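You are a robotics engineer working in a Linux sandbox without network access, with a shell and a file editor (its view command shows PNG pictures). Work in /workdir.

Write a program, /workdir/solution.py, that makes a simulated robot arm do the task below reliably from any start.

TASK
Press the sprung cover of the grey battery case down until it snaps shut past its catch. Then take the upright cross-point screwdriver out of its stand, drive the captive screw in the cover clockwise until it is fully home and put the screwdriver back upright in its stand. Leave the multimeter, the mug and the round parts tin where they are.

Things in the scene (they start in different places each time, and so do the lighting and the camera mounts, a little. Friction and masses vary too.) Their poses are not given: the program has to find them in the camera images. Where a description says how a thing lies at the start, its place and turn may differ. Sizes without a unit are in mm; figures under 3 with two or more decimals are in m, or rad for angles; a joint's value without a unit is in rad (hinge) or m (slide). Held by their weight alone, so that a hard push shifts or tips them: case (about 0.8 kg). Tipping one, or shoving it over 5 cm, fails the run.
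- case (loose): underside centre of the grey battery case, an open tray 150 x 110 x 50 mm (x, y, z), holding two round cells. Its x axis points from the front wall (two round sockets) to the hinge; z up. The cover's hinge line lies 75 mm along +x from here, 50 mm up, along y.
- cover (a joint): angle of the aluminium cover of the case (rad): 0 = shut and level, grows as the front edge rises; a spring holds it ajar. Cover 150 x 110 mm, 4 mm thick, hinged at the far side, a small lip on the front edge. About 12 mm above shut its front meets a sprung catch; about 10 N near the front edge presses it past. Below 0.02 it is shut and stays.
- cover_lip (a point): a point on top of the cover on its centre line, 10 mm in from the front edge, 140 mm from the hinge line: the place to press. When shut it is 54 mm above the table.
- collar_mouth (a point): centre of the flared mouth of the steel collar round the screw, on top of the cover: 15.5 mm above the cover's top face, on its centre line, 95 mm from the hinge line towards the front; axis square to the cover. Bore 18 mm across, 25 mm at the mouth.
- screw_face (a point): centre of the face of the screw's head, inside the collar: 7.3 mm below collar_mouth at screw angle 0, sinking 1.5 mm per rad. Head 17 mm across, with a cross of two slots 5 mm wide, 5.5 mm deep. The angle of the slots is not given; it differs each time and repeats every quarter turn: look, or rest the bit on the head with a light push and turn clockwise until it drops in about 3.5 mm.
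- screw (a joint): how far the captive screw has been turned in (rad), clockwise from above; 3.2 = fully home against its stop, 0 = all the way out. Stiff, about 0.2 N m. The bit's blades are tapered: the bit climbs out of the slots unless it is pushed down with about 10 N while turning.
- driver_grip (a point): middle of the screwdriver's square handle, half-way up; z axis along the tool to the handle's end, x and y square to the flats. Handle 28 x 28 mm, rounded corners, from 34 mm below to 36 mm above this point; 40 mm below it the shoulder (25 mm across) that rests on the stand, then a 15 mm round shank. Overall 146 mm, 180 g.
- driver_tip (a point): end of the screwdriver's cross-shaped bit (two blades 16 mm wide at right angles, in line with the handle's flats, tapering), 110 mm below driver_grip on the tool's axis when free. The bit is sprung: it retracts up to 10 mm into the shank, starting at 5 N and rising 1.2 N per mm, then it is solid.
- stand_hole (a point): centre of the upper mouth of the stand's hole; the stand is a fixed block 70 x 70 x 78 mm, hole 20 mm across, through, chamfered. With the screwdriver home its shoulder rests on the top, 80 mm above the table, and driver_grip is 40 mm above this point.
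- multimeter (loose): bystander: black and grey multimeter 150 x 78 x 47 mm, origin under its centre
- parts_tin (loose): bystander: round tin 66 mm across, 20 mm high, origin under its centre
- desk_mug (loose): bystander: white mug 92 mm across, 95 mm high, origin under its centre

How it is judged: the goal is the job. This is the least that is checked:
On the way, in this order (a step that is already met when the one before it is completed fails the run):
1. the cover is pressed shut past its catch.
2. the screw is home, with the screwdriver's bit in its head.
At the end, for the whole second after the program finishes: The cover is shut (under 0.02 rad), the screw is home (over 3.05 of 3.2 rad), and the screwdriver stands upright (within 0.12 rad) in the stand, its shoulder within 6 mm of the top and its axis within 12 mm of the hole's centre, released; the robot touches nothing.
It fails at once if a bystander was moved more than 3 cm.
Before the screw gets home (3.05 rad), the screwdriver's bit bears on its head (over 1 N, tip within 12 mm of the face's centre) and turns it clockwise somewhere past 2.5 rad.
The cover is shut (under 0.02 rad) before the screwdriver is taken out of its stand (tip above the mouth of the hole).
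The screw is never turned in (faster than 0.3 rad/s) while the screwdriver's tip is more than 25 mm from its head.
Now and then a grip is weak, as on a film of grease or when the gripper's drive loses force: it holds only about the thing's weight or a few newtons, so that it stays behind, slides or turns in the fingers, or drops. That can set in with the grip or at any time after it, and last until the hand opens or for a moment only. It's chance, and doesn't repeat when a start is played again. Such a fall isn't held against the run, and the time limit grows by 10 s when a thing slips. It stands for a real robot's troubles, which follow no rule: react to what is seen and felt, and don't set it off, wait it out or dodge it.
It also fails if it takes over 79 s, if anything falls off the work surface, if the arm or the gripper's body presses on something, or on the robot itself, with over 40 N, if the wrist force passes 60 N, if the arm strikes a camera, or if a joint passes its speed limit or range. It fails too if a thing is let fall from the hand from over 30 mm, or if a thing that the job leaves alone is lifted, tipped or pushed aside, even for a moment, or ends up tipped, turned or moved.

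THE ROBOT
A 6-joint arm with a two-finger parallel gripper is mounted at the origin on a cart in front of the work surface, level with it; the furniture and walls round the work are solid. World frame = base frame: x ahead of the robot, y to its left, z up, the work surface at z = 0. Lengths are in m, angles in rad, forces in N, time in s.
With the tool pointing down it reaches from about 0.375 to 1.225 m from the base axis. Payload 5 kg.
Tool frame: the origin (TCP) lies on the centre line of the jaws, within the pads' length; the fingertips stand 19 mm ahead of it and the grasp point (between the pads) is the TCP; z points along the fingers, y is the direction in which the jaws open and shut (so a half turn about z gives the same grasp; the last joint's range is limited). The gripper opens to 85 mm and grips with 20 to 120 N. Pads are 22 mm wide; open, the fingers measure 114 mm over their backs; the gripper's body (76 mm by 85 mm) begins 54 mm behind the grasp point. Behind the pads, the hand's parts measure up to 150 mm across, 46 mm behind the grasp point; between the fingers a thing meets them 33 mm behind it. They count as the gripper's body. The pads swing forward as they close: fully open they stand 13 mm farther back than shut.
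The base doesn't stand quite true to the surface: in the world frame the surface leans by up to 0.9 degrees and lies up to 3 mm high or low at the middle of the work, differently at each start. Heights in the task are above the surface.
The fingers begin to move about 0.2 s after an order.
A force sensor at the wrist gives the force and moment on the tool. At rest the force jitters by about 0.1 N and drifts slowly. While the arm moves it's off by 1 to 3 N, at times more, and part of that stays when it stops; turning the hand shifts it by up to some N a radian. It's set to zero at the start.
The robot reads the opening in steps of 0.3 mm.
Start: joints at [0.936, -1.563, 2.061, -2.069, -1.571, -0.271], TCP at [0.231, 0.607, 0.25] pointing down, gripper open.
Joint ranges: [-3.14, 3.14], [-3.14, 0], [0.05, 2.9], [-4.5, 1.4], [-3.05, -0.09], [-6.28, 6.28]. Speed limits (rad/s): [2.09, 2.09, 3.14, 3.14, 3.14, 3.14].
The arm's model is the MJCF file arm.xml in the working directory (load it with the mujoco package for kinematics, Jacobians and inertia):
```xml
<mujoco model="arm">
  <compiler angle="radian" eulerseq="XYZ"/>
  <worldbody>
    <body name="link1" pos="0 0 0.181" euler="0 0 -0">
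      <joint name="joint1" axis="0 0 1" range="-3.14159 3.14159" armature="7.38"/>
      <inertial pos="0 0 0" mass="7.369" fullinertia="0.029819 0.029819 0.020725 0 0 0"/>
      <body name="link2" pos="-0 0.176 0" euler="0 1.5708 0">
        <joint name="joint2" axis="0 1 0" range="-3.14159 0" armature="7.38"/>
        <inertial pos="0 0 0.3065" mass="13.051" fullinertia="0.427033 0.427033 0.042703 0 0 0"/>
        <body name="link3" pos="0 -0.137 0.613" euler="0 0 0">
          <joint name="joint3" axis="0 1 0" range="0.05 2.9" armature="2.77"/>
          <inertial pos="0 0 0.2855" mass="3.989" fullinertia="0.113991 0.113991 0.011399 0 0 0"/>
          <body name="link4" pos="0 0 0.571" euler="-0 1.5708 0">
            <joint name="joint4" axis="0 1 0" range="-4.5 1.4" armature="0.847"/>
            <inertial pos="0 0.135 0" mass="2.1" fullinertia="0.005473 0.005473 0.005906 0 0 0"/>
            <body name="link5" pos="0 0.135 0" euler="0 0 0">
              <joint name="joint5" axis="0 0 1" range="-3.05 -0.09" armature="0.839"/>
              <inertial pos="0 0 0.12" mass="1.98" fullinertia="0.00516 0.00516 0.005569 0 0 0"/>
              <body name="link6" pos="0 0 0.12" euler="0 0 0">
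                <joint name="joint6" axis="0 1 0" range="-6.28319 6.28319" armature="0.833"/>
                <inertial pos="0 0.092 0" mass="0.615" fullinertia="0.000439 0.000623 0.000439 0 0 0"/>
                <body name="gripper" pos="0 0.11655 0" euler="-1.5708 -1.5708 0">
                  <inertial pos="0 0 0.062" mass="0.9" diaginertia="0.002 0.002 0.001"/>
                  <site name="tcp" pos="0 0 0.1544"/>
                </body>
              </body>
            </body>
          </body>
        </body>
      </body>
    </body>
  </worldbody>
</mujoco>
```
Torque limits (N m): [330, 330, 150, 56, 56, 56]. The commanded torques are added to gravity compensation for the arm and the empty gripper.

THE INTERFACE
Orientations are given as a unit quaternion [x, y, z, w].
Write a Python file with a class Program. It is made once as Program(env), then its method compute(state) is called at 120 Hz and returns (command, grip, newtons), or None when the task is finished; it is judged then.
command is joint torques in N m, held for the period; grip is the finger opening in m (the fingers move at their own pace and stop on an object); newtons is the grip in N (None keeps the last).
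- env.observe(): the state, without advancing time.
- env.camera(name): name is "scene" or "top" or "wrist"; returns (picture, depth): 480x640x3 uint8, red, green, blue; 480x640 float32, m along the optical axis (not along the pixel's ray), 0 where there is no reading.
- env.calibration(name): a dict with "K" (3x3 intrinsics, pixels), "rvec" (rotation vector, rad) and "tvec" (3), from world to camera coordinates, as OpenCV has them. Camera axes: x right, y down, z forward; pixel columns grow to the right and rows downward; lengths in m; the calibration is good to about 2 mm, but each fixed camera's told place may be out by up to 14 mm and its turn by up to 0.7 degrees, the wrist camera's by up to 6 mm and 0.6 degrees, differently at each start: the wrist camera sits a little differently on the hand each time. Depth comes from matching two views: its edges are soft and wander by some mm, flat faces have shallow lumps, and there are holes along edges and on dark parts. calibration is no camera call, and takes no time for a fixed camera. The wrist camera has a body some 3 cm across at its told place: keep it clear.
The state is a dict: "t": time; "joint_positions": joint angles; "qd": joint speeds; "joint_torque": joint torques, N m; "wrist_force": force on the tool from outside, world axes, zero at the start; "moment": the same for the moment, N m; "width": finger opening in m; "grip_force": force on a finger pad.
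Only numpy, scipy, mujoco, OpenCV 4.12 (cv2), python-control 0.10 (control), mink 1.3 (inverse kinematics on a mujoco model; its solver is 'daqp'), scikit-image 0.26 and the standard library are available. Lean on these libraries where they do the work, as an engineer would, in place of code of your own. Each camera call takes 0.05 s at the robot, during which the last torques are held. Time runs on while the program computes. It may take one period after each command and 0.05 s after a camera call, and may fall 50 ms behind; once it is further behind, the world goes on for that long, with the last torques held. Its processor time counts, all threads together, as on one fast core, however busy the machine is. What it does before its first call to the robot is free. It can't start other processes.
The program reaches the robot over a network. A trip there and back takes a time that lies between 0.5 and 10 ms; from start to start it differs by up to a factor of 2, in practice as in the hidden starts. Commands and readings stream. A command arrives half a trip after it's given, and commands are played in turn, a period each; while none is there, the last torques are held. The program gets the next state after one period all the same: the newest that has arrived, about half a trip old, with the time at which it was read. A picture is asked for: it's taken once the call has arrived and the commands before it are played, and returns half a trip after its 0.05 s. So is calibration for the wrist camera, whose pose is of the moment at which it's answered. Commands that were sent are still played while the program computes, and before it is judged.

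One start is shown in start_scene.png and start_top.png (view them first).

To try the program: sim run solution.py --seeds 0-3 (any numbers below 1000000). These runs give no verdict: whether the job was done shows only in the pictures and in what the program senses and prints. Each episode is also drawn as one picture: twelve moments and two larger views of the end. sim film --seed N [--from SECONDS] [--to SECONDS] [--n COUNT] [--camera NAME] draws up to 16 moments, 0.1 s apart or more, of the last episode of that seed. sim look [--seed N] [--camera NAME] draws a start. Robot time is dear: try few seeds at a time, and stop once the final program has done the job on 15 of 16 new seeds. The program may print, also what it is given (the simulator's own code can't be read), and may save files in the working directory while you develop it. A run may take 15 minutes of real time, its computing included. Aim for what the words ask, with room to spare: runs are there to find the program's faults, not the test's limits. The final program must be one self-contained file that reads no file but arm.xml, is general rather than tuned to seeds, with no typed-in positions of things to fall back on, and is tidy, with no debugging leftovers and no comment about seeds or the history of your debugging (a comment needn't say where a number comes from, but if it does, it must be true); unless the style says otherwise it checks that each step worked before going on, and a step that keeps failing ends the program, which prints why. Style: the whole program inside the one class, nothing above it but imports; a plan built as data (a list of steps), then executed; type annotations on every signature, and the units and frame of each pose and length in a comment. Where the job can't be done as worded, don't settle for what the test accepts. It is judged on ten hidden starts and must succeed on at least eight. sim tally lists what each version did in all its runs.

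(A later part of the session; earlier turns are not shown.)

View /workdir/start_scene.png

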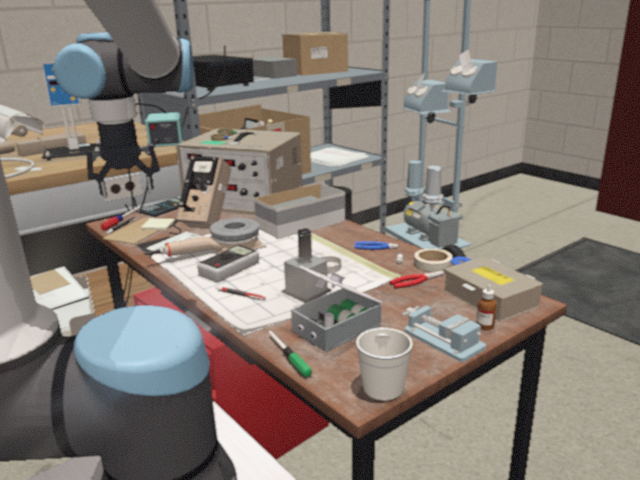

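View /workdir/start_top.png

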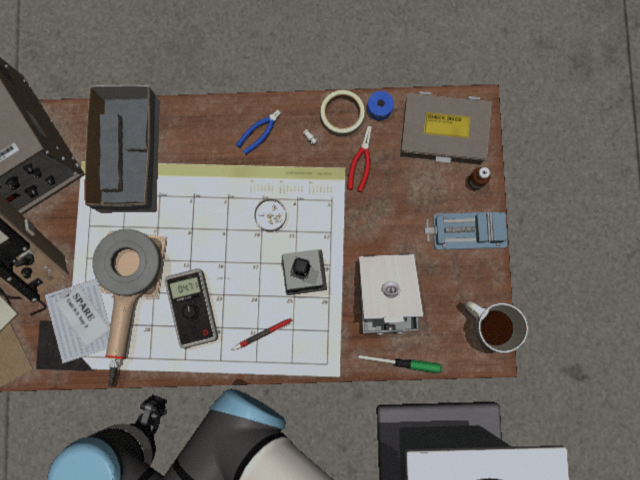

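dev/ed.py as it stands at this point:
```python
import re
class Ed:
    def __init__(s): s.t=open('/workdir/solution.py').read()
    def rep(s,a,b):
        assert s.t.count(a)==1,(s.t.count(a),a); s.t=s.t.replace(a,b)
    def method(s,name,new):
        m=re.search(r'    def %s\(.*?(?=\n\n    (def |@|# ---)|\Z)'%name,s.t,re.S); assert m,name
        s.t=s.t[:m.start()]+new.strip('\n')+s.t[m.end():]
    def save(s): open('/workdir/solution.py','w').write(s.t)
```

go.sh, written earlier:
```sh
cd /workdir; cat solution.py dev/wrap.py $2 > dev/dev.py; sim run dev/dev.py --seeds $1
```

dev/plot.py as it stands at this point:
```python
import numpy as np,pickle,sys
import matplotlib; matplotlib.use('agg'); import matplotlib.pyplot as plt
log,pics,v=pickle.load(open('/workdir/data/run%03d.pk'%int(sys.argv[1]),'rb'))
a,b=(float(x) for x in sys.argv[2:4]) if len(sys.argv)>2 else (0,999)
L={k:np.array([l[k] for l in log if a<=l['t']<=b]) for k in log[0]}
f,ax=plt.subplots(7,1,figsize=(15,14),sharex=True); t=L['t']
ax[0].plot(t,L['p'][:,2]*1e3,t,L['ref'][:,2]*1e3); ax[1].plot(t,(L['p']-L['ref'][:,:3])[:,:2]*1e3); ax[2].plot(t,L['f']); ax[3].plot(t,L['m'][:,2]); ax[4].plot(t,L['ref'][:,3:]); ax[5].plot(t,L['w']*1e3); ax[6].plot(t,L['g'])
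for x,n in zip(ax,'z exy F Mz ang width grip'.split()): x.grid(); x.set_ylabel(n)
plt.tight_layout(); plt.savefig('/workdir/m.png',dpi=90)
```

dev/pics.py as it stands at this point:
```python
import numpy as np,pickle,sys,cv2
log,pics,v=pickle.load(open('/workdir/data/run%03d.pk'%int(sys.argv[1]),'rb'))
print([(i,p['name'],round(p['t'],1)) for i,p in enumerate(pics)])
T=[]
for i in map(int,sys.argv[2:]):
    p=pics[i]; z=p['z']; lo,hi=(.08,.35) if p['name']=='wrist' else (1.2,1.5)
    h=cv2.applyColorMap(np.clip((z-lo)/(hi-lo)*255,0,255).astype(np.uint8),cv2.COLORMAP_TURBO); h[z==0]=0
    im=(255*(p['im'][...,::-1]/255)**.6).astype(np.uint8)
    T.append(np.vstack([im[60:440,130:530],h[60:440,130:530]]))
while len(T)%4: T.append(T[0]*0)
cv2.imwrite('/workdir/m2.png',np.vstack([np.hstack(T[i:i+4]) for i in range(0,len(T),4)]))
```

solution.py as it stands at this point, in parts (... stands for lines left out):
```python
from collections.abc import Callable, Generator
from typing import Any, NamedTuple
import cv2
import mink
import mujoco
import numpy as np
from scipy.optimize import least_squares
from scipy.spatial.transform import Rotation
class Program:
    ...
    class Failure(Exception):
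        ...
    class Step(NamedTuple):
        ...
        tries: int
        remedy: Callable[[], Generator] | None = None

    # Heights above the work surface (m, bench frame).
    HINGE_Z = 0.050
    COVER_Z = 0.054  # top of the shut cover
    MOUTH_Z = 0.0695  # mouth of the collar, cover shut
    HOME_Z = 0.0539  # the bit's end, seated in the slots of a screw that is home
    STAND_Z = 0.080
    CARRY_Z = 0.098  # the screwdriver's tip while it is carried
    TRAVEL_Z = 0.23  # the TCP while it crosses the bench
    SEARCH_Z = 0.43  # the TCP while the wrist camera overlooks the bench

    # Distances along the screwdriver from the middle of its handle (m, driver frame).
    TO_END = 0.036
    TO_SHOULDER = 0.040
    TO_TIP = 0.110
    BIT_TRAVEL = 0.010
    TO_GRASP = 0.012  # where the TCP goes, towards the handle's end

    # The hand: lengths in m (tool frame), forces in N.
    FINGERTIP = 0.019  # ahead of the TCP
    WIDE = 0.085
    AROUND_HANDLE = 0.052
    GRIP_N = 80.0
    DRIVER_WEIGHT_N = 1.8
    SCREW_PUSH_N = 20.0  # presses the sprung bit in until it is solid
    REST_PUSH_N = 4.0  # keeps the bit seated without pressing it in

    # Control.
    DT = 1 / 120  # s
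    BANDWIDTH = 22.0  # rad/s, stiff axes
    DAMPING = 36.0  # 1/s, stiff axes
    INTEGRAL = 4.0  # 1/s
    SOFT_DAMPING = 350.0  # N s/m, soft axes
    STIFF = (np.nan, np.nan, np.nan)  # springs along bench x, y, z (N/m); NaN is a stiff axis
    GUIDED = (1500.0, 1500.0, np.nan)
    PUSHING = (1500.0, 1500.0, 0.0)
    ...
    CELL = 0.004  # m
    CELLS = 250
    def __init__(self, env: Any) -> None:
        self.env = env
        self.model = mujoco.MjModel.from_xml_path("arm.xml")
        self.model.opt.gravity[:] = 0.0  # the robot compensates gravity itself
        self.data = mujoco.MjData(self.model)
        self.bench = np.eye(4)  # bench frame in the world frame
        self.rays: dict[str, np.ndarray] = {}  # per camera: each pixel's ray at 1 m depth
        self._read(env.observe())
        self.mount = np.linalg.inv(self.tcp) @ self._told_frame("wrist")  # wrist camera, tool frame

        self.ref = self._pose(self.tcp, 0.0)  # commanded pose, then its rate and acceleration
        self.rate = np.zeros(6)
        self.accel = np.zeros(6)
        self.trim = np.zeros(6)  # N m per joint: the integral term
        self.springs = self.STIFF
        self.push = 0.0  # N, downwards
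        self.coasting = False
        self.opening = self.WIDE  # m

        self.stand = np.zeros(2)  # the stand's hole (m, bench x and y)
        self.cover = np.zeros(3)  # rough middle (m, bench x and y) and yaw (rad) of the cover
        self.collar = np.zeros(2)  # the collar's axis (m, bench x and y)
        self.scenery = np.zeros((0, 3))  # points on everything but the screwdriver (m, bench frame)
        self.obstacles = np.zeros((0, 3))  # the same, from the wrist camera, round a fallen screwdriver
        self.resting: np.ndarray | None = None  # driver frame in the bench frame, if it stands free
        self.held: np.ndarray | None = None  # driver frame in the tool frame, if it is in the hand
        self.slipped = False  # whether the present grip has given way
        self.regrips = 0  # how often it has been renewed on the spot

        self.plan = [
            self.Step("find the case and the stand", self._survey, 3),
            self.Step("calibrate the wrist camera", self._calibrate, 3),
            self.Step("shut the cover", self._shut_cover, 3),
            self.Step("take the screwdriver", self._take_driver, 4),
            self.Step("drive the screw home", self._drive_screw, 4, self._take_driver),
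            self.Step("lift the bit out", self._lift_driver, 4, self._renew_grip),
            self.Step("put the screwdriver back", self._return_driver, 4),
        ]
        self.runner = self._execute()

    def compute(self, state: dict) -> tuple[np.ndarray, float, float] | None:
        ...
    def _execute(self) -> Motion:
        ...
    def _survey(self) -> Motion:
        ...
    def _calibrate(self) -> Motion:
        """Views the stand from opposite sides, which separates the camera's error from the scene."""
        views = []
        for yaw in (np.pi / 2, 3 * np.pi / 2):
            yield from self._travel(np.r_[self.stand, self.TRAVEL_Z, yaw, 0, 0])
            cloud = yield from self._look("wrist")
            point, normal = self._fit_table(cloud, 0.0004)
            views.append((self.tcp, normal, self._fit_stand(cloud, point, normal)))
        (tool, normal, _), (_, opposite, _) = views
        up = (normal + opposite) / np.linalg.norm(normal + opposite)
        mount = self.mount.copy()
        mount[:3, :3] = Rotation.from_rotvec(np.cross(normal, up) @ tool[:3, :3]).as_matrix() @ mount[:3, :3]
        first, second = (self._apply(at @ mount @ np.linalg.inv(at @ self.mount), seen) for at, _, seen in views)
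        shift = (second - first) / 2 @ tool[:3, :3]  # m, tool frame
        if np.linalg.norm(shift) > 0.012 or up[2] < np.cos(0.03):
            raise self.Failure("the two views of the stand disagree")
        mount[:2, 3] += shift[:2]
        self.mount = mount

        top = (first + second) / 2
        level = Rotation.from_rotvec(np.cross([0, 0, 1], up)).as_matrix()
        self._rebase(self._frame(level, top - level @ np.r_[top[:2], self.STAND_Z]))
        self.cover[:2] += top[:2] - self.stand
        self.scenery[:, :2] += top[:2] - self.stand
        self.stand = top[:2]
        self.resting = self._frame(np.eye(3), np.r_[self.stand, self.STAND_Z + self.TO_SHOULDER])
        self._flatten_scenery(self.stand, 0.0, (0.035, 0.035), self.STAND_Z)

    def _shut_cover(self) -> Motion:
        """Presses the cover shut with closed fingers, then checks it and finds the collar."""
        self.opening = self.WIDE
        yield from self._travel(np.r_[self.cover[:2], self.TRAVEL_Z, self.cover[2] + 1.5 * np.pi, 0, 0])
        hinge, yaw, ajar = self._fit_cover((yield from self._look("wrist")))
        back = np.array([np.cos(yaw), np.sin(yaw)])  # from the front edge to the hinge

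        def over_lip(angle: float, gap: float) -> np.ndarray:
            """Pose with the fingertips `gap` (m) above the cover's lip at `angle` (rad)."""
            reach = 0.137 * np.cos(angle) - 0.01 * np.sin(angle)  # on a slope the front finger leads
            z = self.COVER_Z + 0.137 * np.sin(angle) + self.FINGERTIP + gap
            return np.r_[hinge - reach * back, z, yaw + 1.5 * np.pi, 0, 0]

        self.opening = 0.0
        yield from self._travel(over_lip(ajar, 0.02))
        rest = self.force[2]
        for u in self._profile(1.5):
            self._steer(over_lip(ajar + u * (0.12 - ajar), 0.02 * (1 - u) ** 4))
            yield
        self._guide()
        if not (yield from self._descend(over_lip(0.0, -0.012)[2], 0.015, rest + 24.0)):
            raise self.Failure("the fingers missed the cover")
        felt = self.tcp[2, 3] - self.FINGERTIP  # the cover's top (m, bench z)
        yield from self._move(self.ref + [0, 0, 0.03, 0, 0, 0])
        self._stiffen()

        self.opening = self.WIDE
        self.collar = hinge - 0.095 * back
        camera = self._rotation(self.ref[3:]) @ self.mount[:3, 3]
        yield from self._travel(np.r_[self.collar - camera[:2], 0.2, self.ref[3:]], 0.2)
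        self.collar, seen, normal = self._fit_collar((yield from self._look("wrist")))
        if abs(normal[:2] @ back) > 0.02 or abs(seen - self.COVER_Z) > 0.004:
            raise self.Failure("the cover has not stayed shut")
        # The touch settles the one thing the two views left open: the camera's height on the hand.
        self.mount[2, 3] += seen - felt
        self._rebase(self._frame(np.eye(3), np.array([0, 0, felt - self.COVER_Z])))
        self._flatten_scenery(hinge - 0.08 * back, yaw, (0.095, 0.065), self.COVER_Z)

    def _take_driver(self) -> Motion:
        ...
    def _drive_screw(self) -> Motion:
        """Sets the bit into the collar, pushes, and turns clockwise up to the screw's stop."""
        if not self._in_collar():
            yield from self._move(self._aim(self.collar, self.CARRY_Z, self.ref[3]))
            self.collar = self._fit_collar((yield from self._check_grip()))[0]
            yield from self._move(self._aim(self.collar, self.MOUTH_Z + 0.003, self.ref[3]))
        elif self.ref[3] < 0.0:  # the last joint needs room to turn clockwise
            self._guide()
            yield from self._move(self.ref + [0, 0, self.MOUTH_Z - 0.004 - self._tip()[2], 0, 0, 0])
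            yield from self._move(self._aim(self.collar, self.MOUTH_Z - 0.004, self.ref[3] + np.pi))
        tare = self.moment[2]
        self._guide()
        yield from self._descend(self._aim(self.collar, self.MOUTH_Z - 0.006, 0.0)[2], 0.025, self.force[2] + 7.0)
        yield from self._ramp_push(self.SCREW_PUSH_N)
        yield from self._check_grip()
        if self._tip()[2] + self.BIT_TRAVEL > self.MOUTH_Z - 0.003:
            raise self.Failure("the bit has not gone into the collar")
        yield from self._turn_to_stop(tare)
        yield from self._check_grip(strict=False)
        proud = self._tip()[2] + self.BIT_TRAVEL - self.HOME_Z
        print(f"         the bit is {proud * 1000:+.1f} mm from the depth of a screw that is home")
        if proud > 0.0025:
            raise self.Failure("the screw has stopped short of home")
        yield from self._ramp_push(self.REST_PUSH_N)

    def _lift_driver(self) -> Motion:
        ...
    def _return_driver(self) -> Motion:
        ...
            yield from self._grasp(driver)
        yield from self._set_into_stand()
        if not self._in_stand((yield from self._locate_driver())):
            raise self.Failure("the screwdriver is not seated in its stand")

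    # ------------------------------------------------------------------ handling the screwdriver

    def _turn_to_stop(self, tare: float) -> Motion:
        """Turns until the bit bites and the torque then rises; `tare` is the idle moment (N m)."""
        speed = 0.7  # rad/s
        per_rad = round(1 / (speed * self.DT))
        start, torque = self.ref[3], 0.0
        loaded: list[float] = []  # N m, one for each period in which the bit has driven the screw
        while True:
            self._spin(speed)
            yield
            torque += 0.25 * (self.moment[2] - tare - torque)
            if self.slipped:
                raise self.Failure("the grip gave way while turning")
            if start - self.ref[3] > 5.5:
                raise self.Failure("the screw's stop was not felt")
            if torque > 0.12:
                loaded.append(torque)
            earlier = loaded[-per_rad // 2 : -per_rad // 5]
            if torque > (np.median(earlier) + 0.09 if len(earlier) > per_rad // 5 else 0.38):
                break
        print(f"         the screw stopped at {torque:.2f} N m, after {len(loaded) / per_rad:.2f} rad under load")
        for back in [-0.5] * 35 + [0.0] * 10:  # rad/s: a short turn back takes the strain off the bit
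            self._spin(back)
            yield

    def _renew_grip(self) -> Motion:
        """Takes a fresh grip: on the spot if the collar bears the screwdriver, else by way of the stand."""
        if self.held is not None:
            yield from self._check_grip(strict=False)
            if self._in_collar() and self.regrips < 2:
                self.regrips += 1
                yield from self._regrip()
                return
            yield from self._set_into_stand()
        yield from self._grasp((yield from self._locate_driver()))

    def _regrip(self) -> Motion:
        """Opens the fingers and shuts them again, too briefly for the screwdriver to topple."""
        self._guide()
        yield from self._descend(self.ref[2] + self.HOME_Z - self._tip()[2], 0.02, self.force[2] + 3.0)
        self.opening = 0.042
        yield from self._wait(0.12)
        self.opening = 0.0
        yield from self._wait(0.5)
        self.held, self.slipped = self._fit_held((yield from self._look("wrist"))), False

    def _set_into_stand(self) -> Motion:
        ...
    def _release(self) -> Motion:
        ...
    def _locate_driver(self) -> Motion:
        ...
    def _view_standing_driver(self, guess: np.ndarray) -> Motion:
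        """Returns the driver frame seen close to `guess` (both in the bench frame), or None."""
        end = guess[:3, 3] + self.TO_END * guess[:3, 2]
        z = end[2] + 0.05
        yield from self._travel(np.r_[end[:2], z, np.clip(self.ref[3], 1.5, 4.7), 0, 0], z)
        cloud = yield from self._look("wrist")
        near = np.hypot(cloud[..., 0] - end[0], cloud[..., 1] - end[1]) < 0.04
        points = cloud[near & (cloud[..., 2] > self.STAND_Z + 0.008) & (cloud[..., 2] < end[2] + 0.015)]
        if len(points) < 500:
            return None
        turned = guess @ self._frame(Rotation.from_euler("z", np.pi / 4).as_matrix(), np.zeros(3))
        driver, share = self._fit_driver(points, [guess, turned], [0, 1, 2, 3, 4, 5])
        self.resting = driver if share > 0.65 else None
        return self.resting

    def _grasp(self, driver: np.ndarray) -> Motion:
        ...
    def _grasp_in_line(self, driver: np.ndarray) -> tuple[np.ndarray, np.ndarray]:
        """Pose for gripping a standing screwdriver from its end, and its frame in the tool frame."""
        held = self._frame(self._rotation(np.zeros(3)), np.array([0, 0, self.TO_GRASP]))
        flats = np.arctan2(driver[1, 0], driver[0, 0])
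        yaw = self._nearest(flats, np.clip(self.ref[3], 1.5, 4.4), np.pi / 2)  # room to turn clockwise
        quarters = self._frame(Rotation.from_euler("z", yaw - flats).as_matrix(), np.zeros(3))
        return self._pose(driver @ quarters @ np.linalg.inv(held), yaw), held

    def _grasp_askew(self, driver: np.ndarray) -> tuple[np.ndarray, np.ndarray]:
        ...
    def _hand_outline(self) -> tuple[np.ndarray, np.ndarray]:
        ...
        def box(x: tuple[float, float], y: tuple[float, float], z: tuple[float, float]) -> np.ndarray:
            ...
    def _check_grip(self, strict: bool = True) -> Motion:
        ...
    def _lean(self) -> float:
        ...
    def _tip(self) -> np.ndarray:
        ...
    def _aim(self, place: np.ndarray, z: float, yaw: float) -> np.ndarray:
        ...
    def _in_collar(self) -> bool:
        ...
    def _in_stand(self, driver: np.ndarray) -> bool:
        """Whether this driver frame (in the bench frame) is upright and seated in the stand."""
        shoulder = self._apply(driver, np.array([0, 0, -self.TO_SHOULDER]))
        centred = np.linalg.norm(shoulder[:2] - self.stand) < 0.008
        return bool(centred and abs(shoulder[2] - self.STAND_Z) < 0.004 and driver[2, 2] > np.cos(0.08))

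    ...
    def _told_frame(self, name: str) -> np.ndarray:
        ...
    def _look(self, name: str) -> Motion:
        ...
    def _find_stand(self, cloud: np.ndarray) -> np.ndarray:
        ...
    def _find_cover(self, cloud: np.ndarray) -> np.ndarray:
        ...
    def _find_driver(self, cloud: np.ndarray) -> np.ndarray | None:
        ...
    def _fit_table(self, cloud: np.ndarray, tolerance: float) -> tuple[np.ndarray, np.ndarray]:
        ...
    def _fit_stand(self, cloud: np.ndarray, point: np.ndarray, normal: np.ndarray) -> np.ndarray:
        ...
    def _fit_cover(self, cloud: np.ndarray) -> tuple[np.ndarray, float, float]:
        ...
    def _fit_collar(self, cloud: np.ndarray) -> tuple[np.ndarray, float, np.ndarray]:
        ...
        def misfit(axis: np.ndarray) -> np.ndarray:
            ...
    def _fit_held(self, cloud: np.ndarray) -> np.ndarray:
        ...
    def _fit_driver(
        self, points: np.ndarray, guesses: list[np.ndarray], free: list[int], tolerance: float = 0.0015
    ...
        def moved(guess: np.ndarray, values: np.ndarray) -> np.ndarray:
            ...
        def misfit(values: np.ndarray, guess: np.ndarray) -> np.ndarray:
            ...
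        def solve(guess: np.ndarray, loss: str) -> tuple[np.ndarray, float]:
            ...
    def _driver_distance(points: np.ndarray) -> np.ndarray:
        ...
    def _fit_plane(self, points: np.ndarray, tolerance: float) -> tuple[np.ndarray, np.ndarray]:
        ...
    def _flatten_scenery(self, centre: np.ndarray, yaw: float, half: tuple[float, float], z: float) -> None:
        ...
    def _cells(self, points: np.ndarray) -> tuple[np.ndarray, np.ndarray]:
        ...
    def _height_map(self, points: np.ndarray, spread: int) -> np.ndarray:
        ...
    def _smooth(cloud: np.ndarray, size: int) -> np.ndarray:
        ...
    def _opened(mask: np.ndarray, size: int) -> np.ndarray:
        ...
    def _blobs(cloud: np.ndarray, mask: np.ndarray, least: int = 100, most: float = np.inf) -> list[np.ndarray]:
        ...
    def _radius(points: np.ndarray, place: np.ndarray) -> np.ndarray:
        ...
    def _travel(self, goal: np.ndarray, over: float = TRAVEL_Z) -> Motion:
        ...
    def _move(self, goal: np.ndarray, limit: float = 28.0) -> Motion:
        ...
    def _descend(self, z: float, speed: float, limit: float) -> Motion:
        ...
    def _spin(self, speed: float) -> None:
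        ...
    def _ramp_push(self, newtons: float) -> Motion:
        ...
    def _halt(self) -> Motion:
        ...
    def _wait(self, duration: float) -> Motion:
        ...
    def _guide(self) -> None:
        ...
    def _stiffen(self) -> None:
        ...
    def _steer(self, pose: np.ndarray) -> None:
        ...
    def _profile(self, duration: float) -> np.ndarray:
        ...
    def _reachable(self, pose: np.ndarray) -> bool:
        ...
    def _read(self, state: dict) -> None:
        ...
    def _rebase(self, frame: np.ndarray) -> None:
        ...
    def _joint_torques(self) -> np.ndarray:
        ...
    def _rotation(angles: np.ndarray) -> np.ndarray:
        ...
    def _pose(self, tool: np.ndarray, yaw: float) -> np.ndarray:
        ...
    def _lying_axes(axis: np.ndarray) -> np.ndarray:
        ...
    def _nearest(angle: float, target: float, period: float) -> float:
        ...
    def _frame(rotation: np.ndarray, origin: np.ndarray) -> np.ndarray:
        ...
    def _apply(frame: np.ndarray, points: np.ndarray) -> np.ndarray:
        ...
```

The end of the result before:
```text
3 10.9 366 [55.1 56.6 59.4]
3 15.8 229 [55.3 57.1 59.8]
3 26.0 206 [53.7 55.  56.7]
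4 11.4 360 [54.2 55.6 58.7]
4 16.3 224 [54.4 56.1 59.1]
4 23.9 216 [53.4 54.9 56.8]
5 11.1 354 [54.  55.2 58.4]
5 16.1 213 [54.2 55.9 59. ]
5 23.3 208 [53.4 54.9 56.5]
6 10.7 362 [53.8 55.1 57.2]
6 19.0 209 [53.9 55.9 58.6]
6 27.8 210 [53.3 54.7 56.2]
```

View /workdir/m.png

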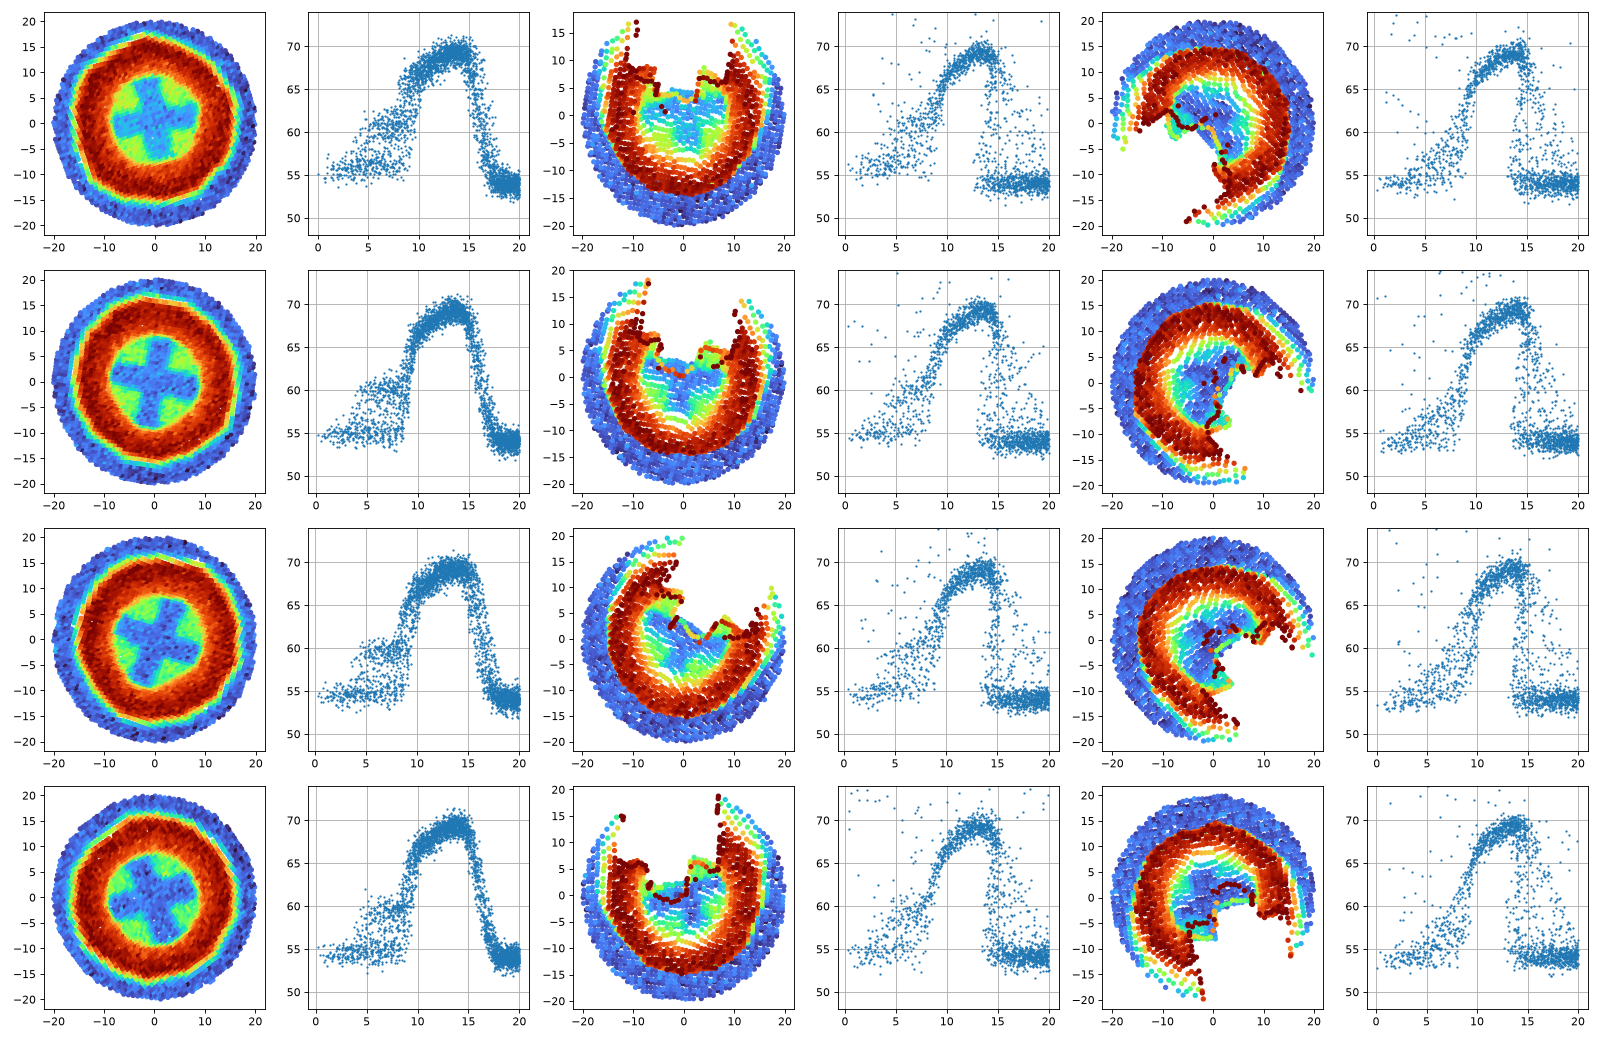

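```bash
cd /workdir; cat > dev/e2.py <<'E'
from ed import Ed
e=Ed()
e.rep("    HOME_Z = 0.0539  # the bit's end, seated in the slots of a screw that is home\n","    FACE_Z = 0.0622  # face of the screw's head when it is all the way out\n")
e.rep("SCREW_PUSH_N = 20.0","SCREW_PUSH_N = 19.0")
e.rep("""        yield from self._check_grip(strict=False)
        proud = self._tip()[2] + self.BIT_TRAVEL - self.HOME_Z
        print(f"         the bit is {proud * 1000:+.1f} mm from the depth of a screw that is home")
        if proud > 0.0025:
            raise self.Failure("the screw has stopped short of home")
        yield from self._ramp_push(self.REST_PUSH_N)
""","""        if self.screw < 2.5:  # home is 3.2 rad, and the reckoning is good to some tenths
            raise self.Failure("the screw has stopped short of home")
        yield from self._ramp_push(self.REST_PUSH_N)
        yield from self._check_grip(strict=False)
""")
e.method('_turn_to_stop','''
    def _turn_to_stop(self, tare: float) -> Motion:
        """Turns until the bit bites and the torque then rises; `tare` is the idle moment (N m)."""
        speed = 0.7  # rad/s
        per_rad = round(1 / (speed * self.DT))  # periods
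        start, torque = self.ref[3], 0.0
        loaded: list[float] = []  # N m, one for each period in which the bit has driven the screw
        while True:
            self._spin(speed)
            yield
            torque += 0.25 * (self.moment[2] - tare - torque)
            if self.slipped:
                raise self.Failure("the grip gave way while turning")
            if start - self.ref[3] > 5.5:
                raise self.Failure("the screw's stop was not felt")
            if torque > 0.1:
                loaded.append(torque)
                self.screw += speed * self.DT
            earlier = loaded[-per_rad // 2 : -per_rad // 5]
            if torque > (np.median(earlier) + 0.08 if len(earlier) > per_rad // 5 else 0.36):
                break
            if torque < 0.03 and max(loaded, default=0.0) > 0.2 and self.screw > 3.0:
                break  # the stop has thrown the bit out of the slots
        print(f"         the screw stopped at {max(loaded):.2f} N m, reckoned {self.screw:.2f} rad in")
        for back in [-0.5] * 35 + [0.0] * 10:  # rad/s: a short turn back takes the strain off the bit
            self._spin(back)
            yield
''')
e.rep("self.ref[2] + self.HOME_Z - self._tip()[2]","self.ref[2] + self.COVER_Z - self._tip()[2]")
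e.rep("""        self.collar, seen, normal = self._fit_collar((yield from self._look("wrist")))
""","""        cloud = yield from self._look("wrist")
        self.collar, seen, normal = self._fit_collar(cloud)
""")
e.rep("""        # The touch settles""","""        # Seen from straight above, the highest part of the head is its face, between the slots.
        radius = self._radius(cloud, self.collar)
        face = np.percentile(cloud[(radius > 0.004) & (radius < 0.0075), 2], 85) - seen + self.COVER_Z
        self.screw = (self.FACE_Z - face) / 0.0015
        # The touch settles""")
e.rep("        self.scenery = np.zeros((0, 3))","        self.screw = 0.0  # rad: how far the screw is in, from its depth and the turning since\n        self.scenery = np.zeros((0, 3))")
e.rep("""        flats = np.arctan2(driver[1, 0], driver[0, 0])
""","""        flats = np.arctan2(driver[1, 0], driver[0, 0])
        if self._in_stand(driver):  # the stand keeps it more upright than the camera can tell
            driver = self._frame(Rotation.from_euler("z", flats).as_matrix(), driver[:3, 3])
""")
e.rep("driver[2, 2] > np.cos(0.08))","driver[2, 2] > np.cos(0.1))")
e.save()
E
python dev/e2.py
cat > dev/h_drop.py <<'E'
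    def _hook(s,r,st):
        if not hasattr(s,'_t0') and s.held is not None and s.screw<2.5 and s.ref[2]>.21:
            if not hasattr(s,'_fr'): s._fr=np.random.default_rng().uniform(.02,.45)
            if np.linalg.norm(s.tcp[:2,3]-s.stand)>s._fr*np.linalg.norm(s.collar-s.stand): s._t0=st['t']; print('   INJECT drop',st['t'],s._fr)
        if hasattr(s,'_t0') and st['t']<s._t0+.2: return r[0],.034,r[2]
        return r
E
cat > dev/h_turn.py <<'E'
    def _hook(s,r,st):
        if not hasattr(s,'_t0') and s.held is not None and s.screw>2.0 and s.push>18: s._t0=st['t']; print('   INJECT slide',st['t'])
        if hasattr(s,'_t0') and st['t']<s._t0+.25: return r[0],.029,r[2]
        return r
E
sh dev/go.sh 5-6 dev/h_turn.py | grep -v done; sh dev/go.sh 7-9 dev/h_drop.py | grep -v done
```

```text
seed 5: ran (31.98 s, 0.05 s of it while the program computed)
  peaks (forces smoothed over 0.04 s; joint_speed as a share of its limit): {'wrist_N': 23.88, 'joint_speed': 0.72}
  printed:
    /workdir/data/run007.pk
       collar [-0.5947  0.4259] 0.05455539786293797 [0.0057 0.002  1.    ]
       fit 11.7 free 3837 [475.6239 395.7576 119.0445] [0.0043 0.0092 0.9999] 0.92 25ms
       fit 13.6 held 1706 [ 0.5826  0.     11.8801] [-0.0061  0.     -1.    ] 0.97 8ms
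       fit 14.4 held 1793 [ 0.4414  0.     11.7555] [ 0.0004  0.     -1.    ] 0.97 8ms
       fit 15.4 held 1854 [ 0.516   0.     11.7787] [ 0.001  0.    -1.   ] 0.94 6ms
       collar [ 0.0737 -0.3262] 0.0540421534669185 [0.007  0.0005 1.    ]
       fit 17.3 held 1757 [0.6047 0.     9.9814] [-0.011   0.     -0.9999] 0.98 8ms
       INJECT slide 17.8667
     18.1 s  could not drive the screw home: the grip gave way while turning
       fit 19.3 held 1917 [0.3217 0.     2.9243] [-0.0091  0.     -1.    ] 0.96 16ms
       fit 20.1 held 2061 [0.7901 0.     2.1264] [-0.0106  0.     -0.9999] 0.96 8ms
       fit 21.3 held 1978 [0.8207 0.     2.0203] [-0.0111  0.     -0.9999] 0.96 8ms
             the screw stopped at 0.34 N m, reckoned 3.54 rad in
       fit 25.0 held 2013 [0.7113 0.     2.0638] [-0.0061  0.     -1.    ] 0.97 8ms
       fit 25.3 held 2001 [0.7765 0.     2.1561] [-0.003  0.    -1.   ] 0.97 4ms
       fit 25.9 held 2054 [0.7213 0.     2.2154] [ 0.  0. -1.] 0.94 8ms
       fit 27.0 held 2079 [0.6619 0.     2.2462] [-0.0019  0.     -1.    ] 0.96 8ms
       fit 29.0 held 1845 [0.7102 0.     2.1584] [-0.0046  0.     -1.    ] 0.97 11ms
       fit 30.6 free 3691 [475.684  394.9176 119.106 ] [0.0309 0.0192 0.9993] 0.91 24ms
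seed 6: ran (33.77 s, 0.07 s of it while the program computed)
  peaks (forces smoothed over 0.04 s; joint_speed as a share of its limit): {'wrist_N': 22.79, 'joint_speed': 0.72}
  printed:
    /workdir/data/run008.pk
       collar [-0.5059  0.7145] 0.054568950826015795 [ 0.0066 -0.0002  1.    ]
       fit 12.3 free 3909 [526.9107 390.6469 119.0441] [0.016  0.0119 0.9998] 0.9 27ms
       fit 14.1 held 1810 [ 0.2562  0.     11.9701] [-0.0005  0.     -1.    ] 0.96 8ms
       fit 14.8 held 2096 [ 0.1705  0.     11.8884] [ 0.0017  0.     -1.    ] 0.96 8ms
       fit 15.9 held 2131 [ 0.2345  0.     11.8638] [ 0.001  0.    -1.   ] 0.94 8ms
       collar [-0.2342  0.0349] 0.05401534035821164 [ 0.0049 -0.      1.    ]
       fit 17.8 held 1954 [ 0.3     0.     11.8244] [-0.0011  0.     -1.    ] 0.95 10ms
       INJECT slide 19.3667
     19.6 s  could not drive the screw home: the grip gave way while turning
       fit 20.8 held 2293 [-0.1302  0.      4.0784] [-0.006  0.    -1.   ] 0.97 12ms
       fit 21.6 held 2282 [0.3125 0.     3.7918] [-0.0035  0.     -1.    ] 0.97 4ms
       fit 22.8 held 2326 [0.3369 0.     3.693 ] [-0.008  0.    -1.   ] 0.97 7ms
             the screw stopped at 0.20 N m, reckoned 2.82 rad in
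       fit 26.8 held 2354 [0.2517 0.     3.7874] [-0.0034  0.     -1.    ] 0.96 4ms
       fit 27.1 held 2391 [0.3073 0.     3.8919] [-0.0009  0.     -1.    ] 0.97 6ms
       fit 27.7 held 2466 [0.2928 0.     3.811 ] [ 0.0018  0.     -1.    ] 0.97 12ms
       fit 28.8 held 2462 [0.2414 0.     3.8073] [-0.0022  0.     -1.    ] 0.96 8ms
       fit 30.8 held 2264 [0.2891 0.     3.7784] [-0.0061  0.     -1.    ] 0.96 4ms
       fit 32.4 free 3903 [527.1192 390.3013 119.1076] [0.0134 0.0096 0.9999] 0.94 28ms
seed 5 drawn, picture: /workdir/pics/film_17_5.png
seed 6 drawn, picture: /workdir/pics/film_17_6.png
2 run
seed 7: ran (28.71 s, 0.5 s of it while the program computed)
  peaks (forces smoothed over 0.04 s; joint_speed as a share of its limit): {'wrist_N': 23.2, 'joint_speed': 0.79}
  printed:
    /workdir/data/run009.pk
       collar [0.1971 0.7237] 0.05455683932710743 [0.0049 0.0013 1.    ]
       fit 12.1 free 4022 [470.5492 385.0705 119.3594] [-0.0037  0.0071  1.    ] 0.93 20ms
       fit 13.9 held 1763 [ 0.7473  0.     11.6554] [-0.0054  0.     -1.    ] 0.97 4ms
       fit 14.7 held 1929 [ 0.6726  0.     11.7059] [-0.0015  0.     -1.    ] 0.96 8ms
       INJECT drop 15.1333 0.33907824270407405
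     15.6 s  could not drive the screw home: the screwdriver has left the fingers
       fit 17.1 free 714 [399.1801 -16.7328  83.9706] [-0.847   0.5133  0.1383] 0.54 85ms
       fit 17.1 free 673 [436.4719  22.6158  23.8344] [-0.0048 -0.9384 -0.3456] 0.95 94ms
       fit 17.1 free 502 [452.1073 -58.7311  54.4865] [ 0.6288 -0.2051 -0.7501] 0.54 64ms
     17.1 s  could not drive the screw home: there is no room for the hand at the fallen screwdriver
       fit 17.5 free 639 [410.302  -13.6594  78.9013] [ 0.9745 -0.201  -0.0995] 0.69 136ms
       fit 17.5 free 523 [449.1571 -59.2267  59.3596] [-0.3122  0.0324  0.9495] 0.55 72ms
       fit 17.5 free 791 [443.9916 149.5964  54.7276] [0.0979 0.9855 0.1385] 0.63 92ms
     22.0 s  could not drive the screw home: the fingers did not close on the handle's flats
       fit 25.3 free 713 [383.3251   1.4713  63.9066] [-0.2732  0.0348  0.9613] 0.69 132ms
       fit 25.3 free 782 [442.4971  77.494   37.8856] [-0.1508 -0.9653 -0.2131] 0.61 79ms
       fit 25.3 free 591 [450.4283 -65.2022  57.1369] [-0.2454 -0.0007  0.9694] 0.59 79ms
       fit 27.2 free 757 [377.6996  -7.8784  79.5281] [-0.9687 -0.248  -0.006 ] 0.67 75ms
     27.2 s  could not drive the screw home: there is no room for the hand at the fallen screwdriver
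    Giving up: could not drive the screw home in 4 tries.
seed 8: ran (36.47 s, 0.33 s of it while the program computed)
  peaks (forces smoothed over 0.04 s; joint_speed as a share of its limit): {'wrist_N': 23.84, 'joint_speed': 0.82}
  printed:
    /workdir/data/run011.pk
       collar [-0.4313  0.538 ] 0.05458235747690471 [ 0.0068 -0.0014  1.    ]
       fit 12.5 free 3740 [537.4221 429.1617 119.0894] [-0.0007  0.0012  1.    ] 0.93 20ms
       fit 14.2 held 1791 [ 0.4686  0.     11.9271] [ 0.0008  0.     -1.    ] 0.97 8ms
       fit 14.9 held 1965 [ 0.4105  0.     11.9298] [-0.0005  0.     -1.    ] 0.94 8ms
       INJECT drop 15.35 0.2630286952633826
     15.9 s  could not drive the screw home: the screwdriver has left the fingers
       fit 17.5 free 1436 [594.5827  96.3346  60.5514] [0.8605 0.0213 0.509 ] 0.94 76ms
       fit 17.5 free 380 [561.7115 180.7876  32.4361] [ 0.037  -0.0115  0.9992] 0.79 69ms
     21.5 s  could not drive the screw home: the fingers did not close on the handle's flats
       fit 23.7 free 1430 [594.7957  96.4053  60.8727] [0.8572 0.0179 0.5147] 0.94 72ms
       fit 23.7 free 384 [562.8231 179.2604  32.4117] [ 0.0054 -0.0219  0.9997] 0.77 44ms
     27.8 s  could not drive the screw home: the fingers did not close on the handle's flats
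       fit 30.7 free 361 [330.0601  19.4159  77.5079] [-0.9792 -0.1223 -0.1622] 0.84 102ms
       fit 30.7 free 1456 [594.8736  96.6551  60.8325] [0.8569 0.0186 0.5151] 0.96 79ms
     35.0 s  could not drive the screw home: the fingers did not close on the handle's flats
    Giving up: could not drive the screw home in 4 tries.
seed 9: ran (31.73 s, 0.13 s of it while the program computed)
  peaks (forces smoothed over 0.04 s; joint_speed as a share of its limit): {'wrist_N': 24.19, 'joint_speed': 0.84}
  printed:
    /workdir/data/run010.pk
       collar [-0.7734  0.6619] 0.054539777005889585 [ 0.0028 -0.0001  1.    ]
       fit 12.5 free 4316 [465.0812 494.4265 119.0239] [0.0113 0.008  0.9999] 0.93 28ms
       fit 14.0 held 1860 [ 0.2287  0.     11.9356] [-0.0067  0.     -1.    ] 0.97 4ms
       fit 14.8 held 2078 [ 0.2331  0.     11.9089] [ 0.0025  0.     -1.    ] 0.97 8ms
       INJECT drop 15.3583 0.4104069977042609
     15.9 s  could not drive the screw home: the screwdriver has left the fingers
       fit 17.6 free 368 [527.2544 207.1897  32.8674] [ 0.0372 -0.0351  0.9987] 0.77 36ms
       fit 21.2 free 478 [526.3762 207.2109  32.6985] [ 0.0094 -0.0144  0.9999] 0.81 30ms
     22.7 s  could not drive the screw home: the screwdriver is nowhere to be seen
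       fit 24.9 free 343 [526.3351 208.1009  32.7961] [ 0.0655 -0.0671  0.9956] 0.77 50ms
     28.5 s  could not drive the screw home: the screwdriver is nowhere to be seen
       fit 30.1 free 357 [346.1006  32.9754  72.9491] [-0.9624  0.1174 -0.2451] 0.85 79ms
     30.1 s  could not drive the screw home: there is no room for the hand at the fallen screwdriver
    Giving up: could not drive the screw home in 4 tries.
seed 7 drawn, picture: /workdir/pics/film_20_7.png
seed 8 drawn, picture: /workdir/pics/film_20_8.png
seed 9 drawn, picture: /workdir/pics/film_20_9.png
3 run
```

```bash
cd /workdir; cat > dev/ov.py <<'E'
import numpy as np,pickle,sys,cv2
T=[]
for k in map(int,sys.argv[1:]):
    log,pics,v=pickle.load(open('/workdir/data/run%03d.pk'%k,'rb'))
    P=[p for p in pics if p['tcp'][2,3]>.35]
    T+=[cv2.putText((255*(p['im'][...,::-1]/255)**.7).astype(np.uint8).copy(),'%d %.1f'%(k,p['t']),(5,470),0,1,(0,255,255),2) for p in (P[0],P[-1])]
cv2.imwrite('/workdir/m2.png',np.vstack([np.hstack(T[i:i+2]) for i in range(0,len(T),2)]))
E
python dev/ov.py 9 10 11; python dev/plot.py 8 16 28; sim film --seed 8 --from 15.3 --to 16.8 --n 16
```

View /workdir/m2.png

View /workdir/m.png

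```text
picture: /workdir/pics/part_1_8.png
```

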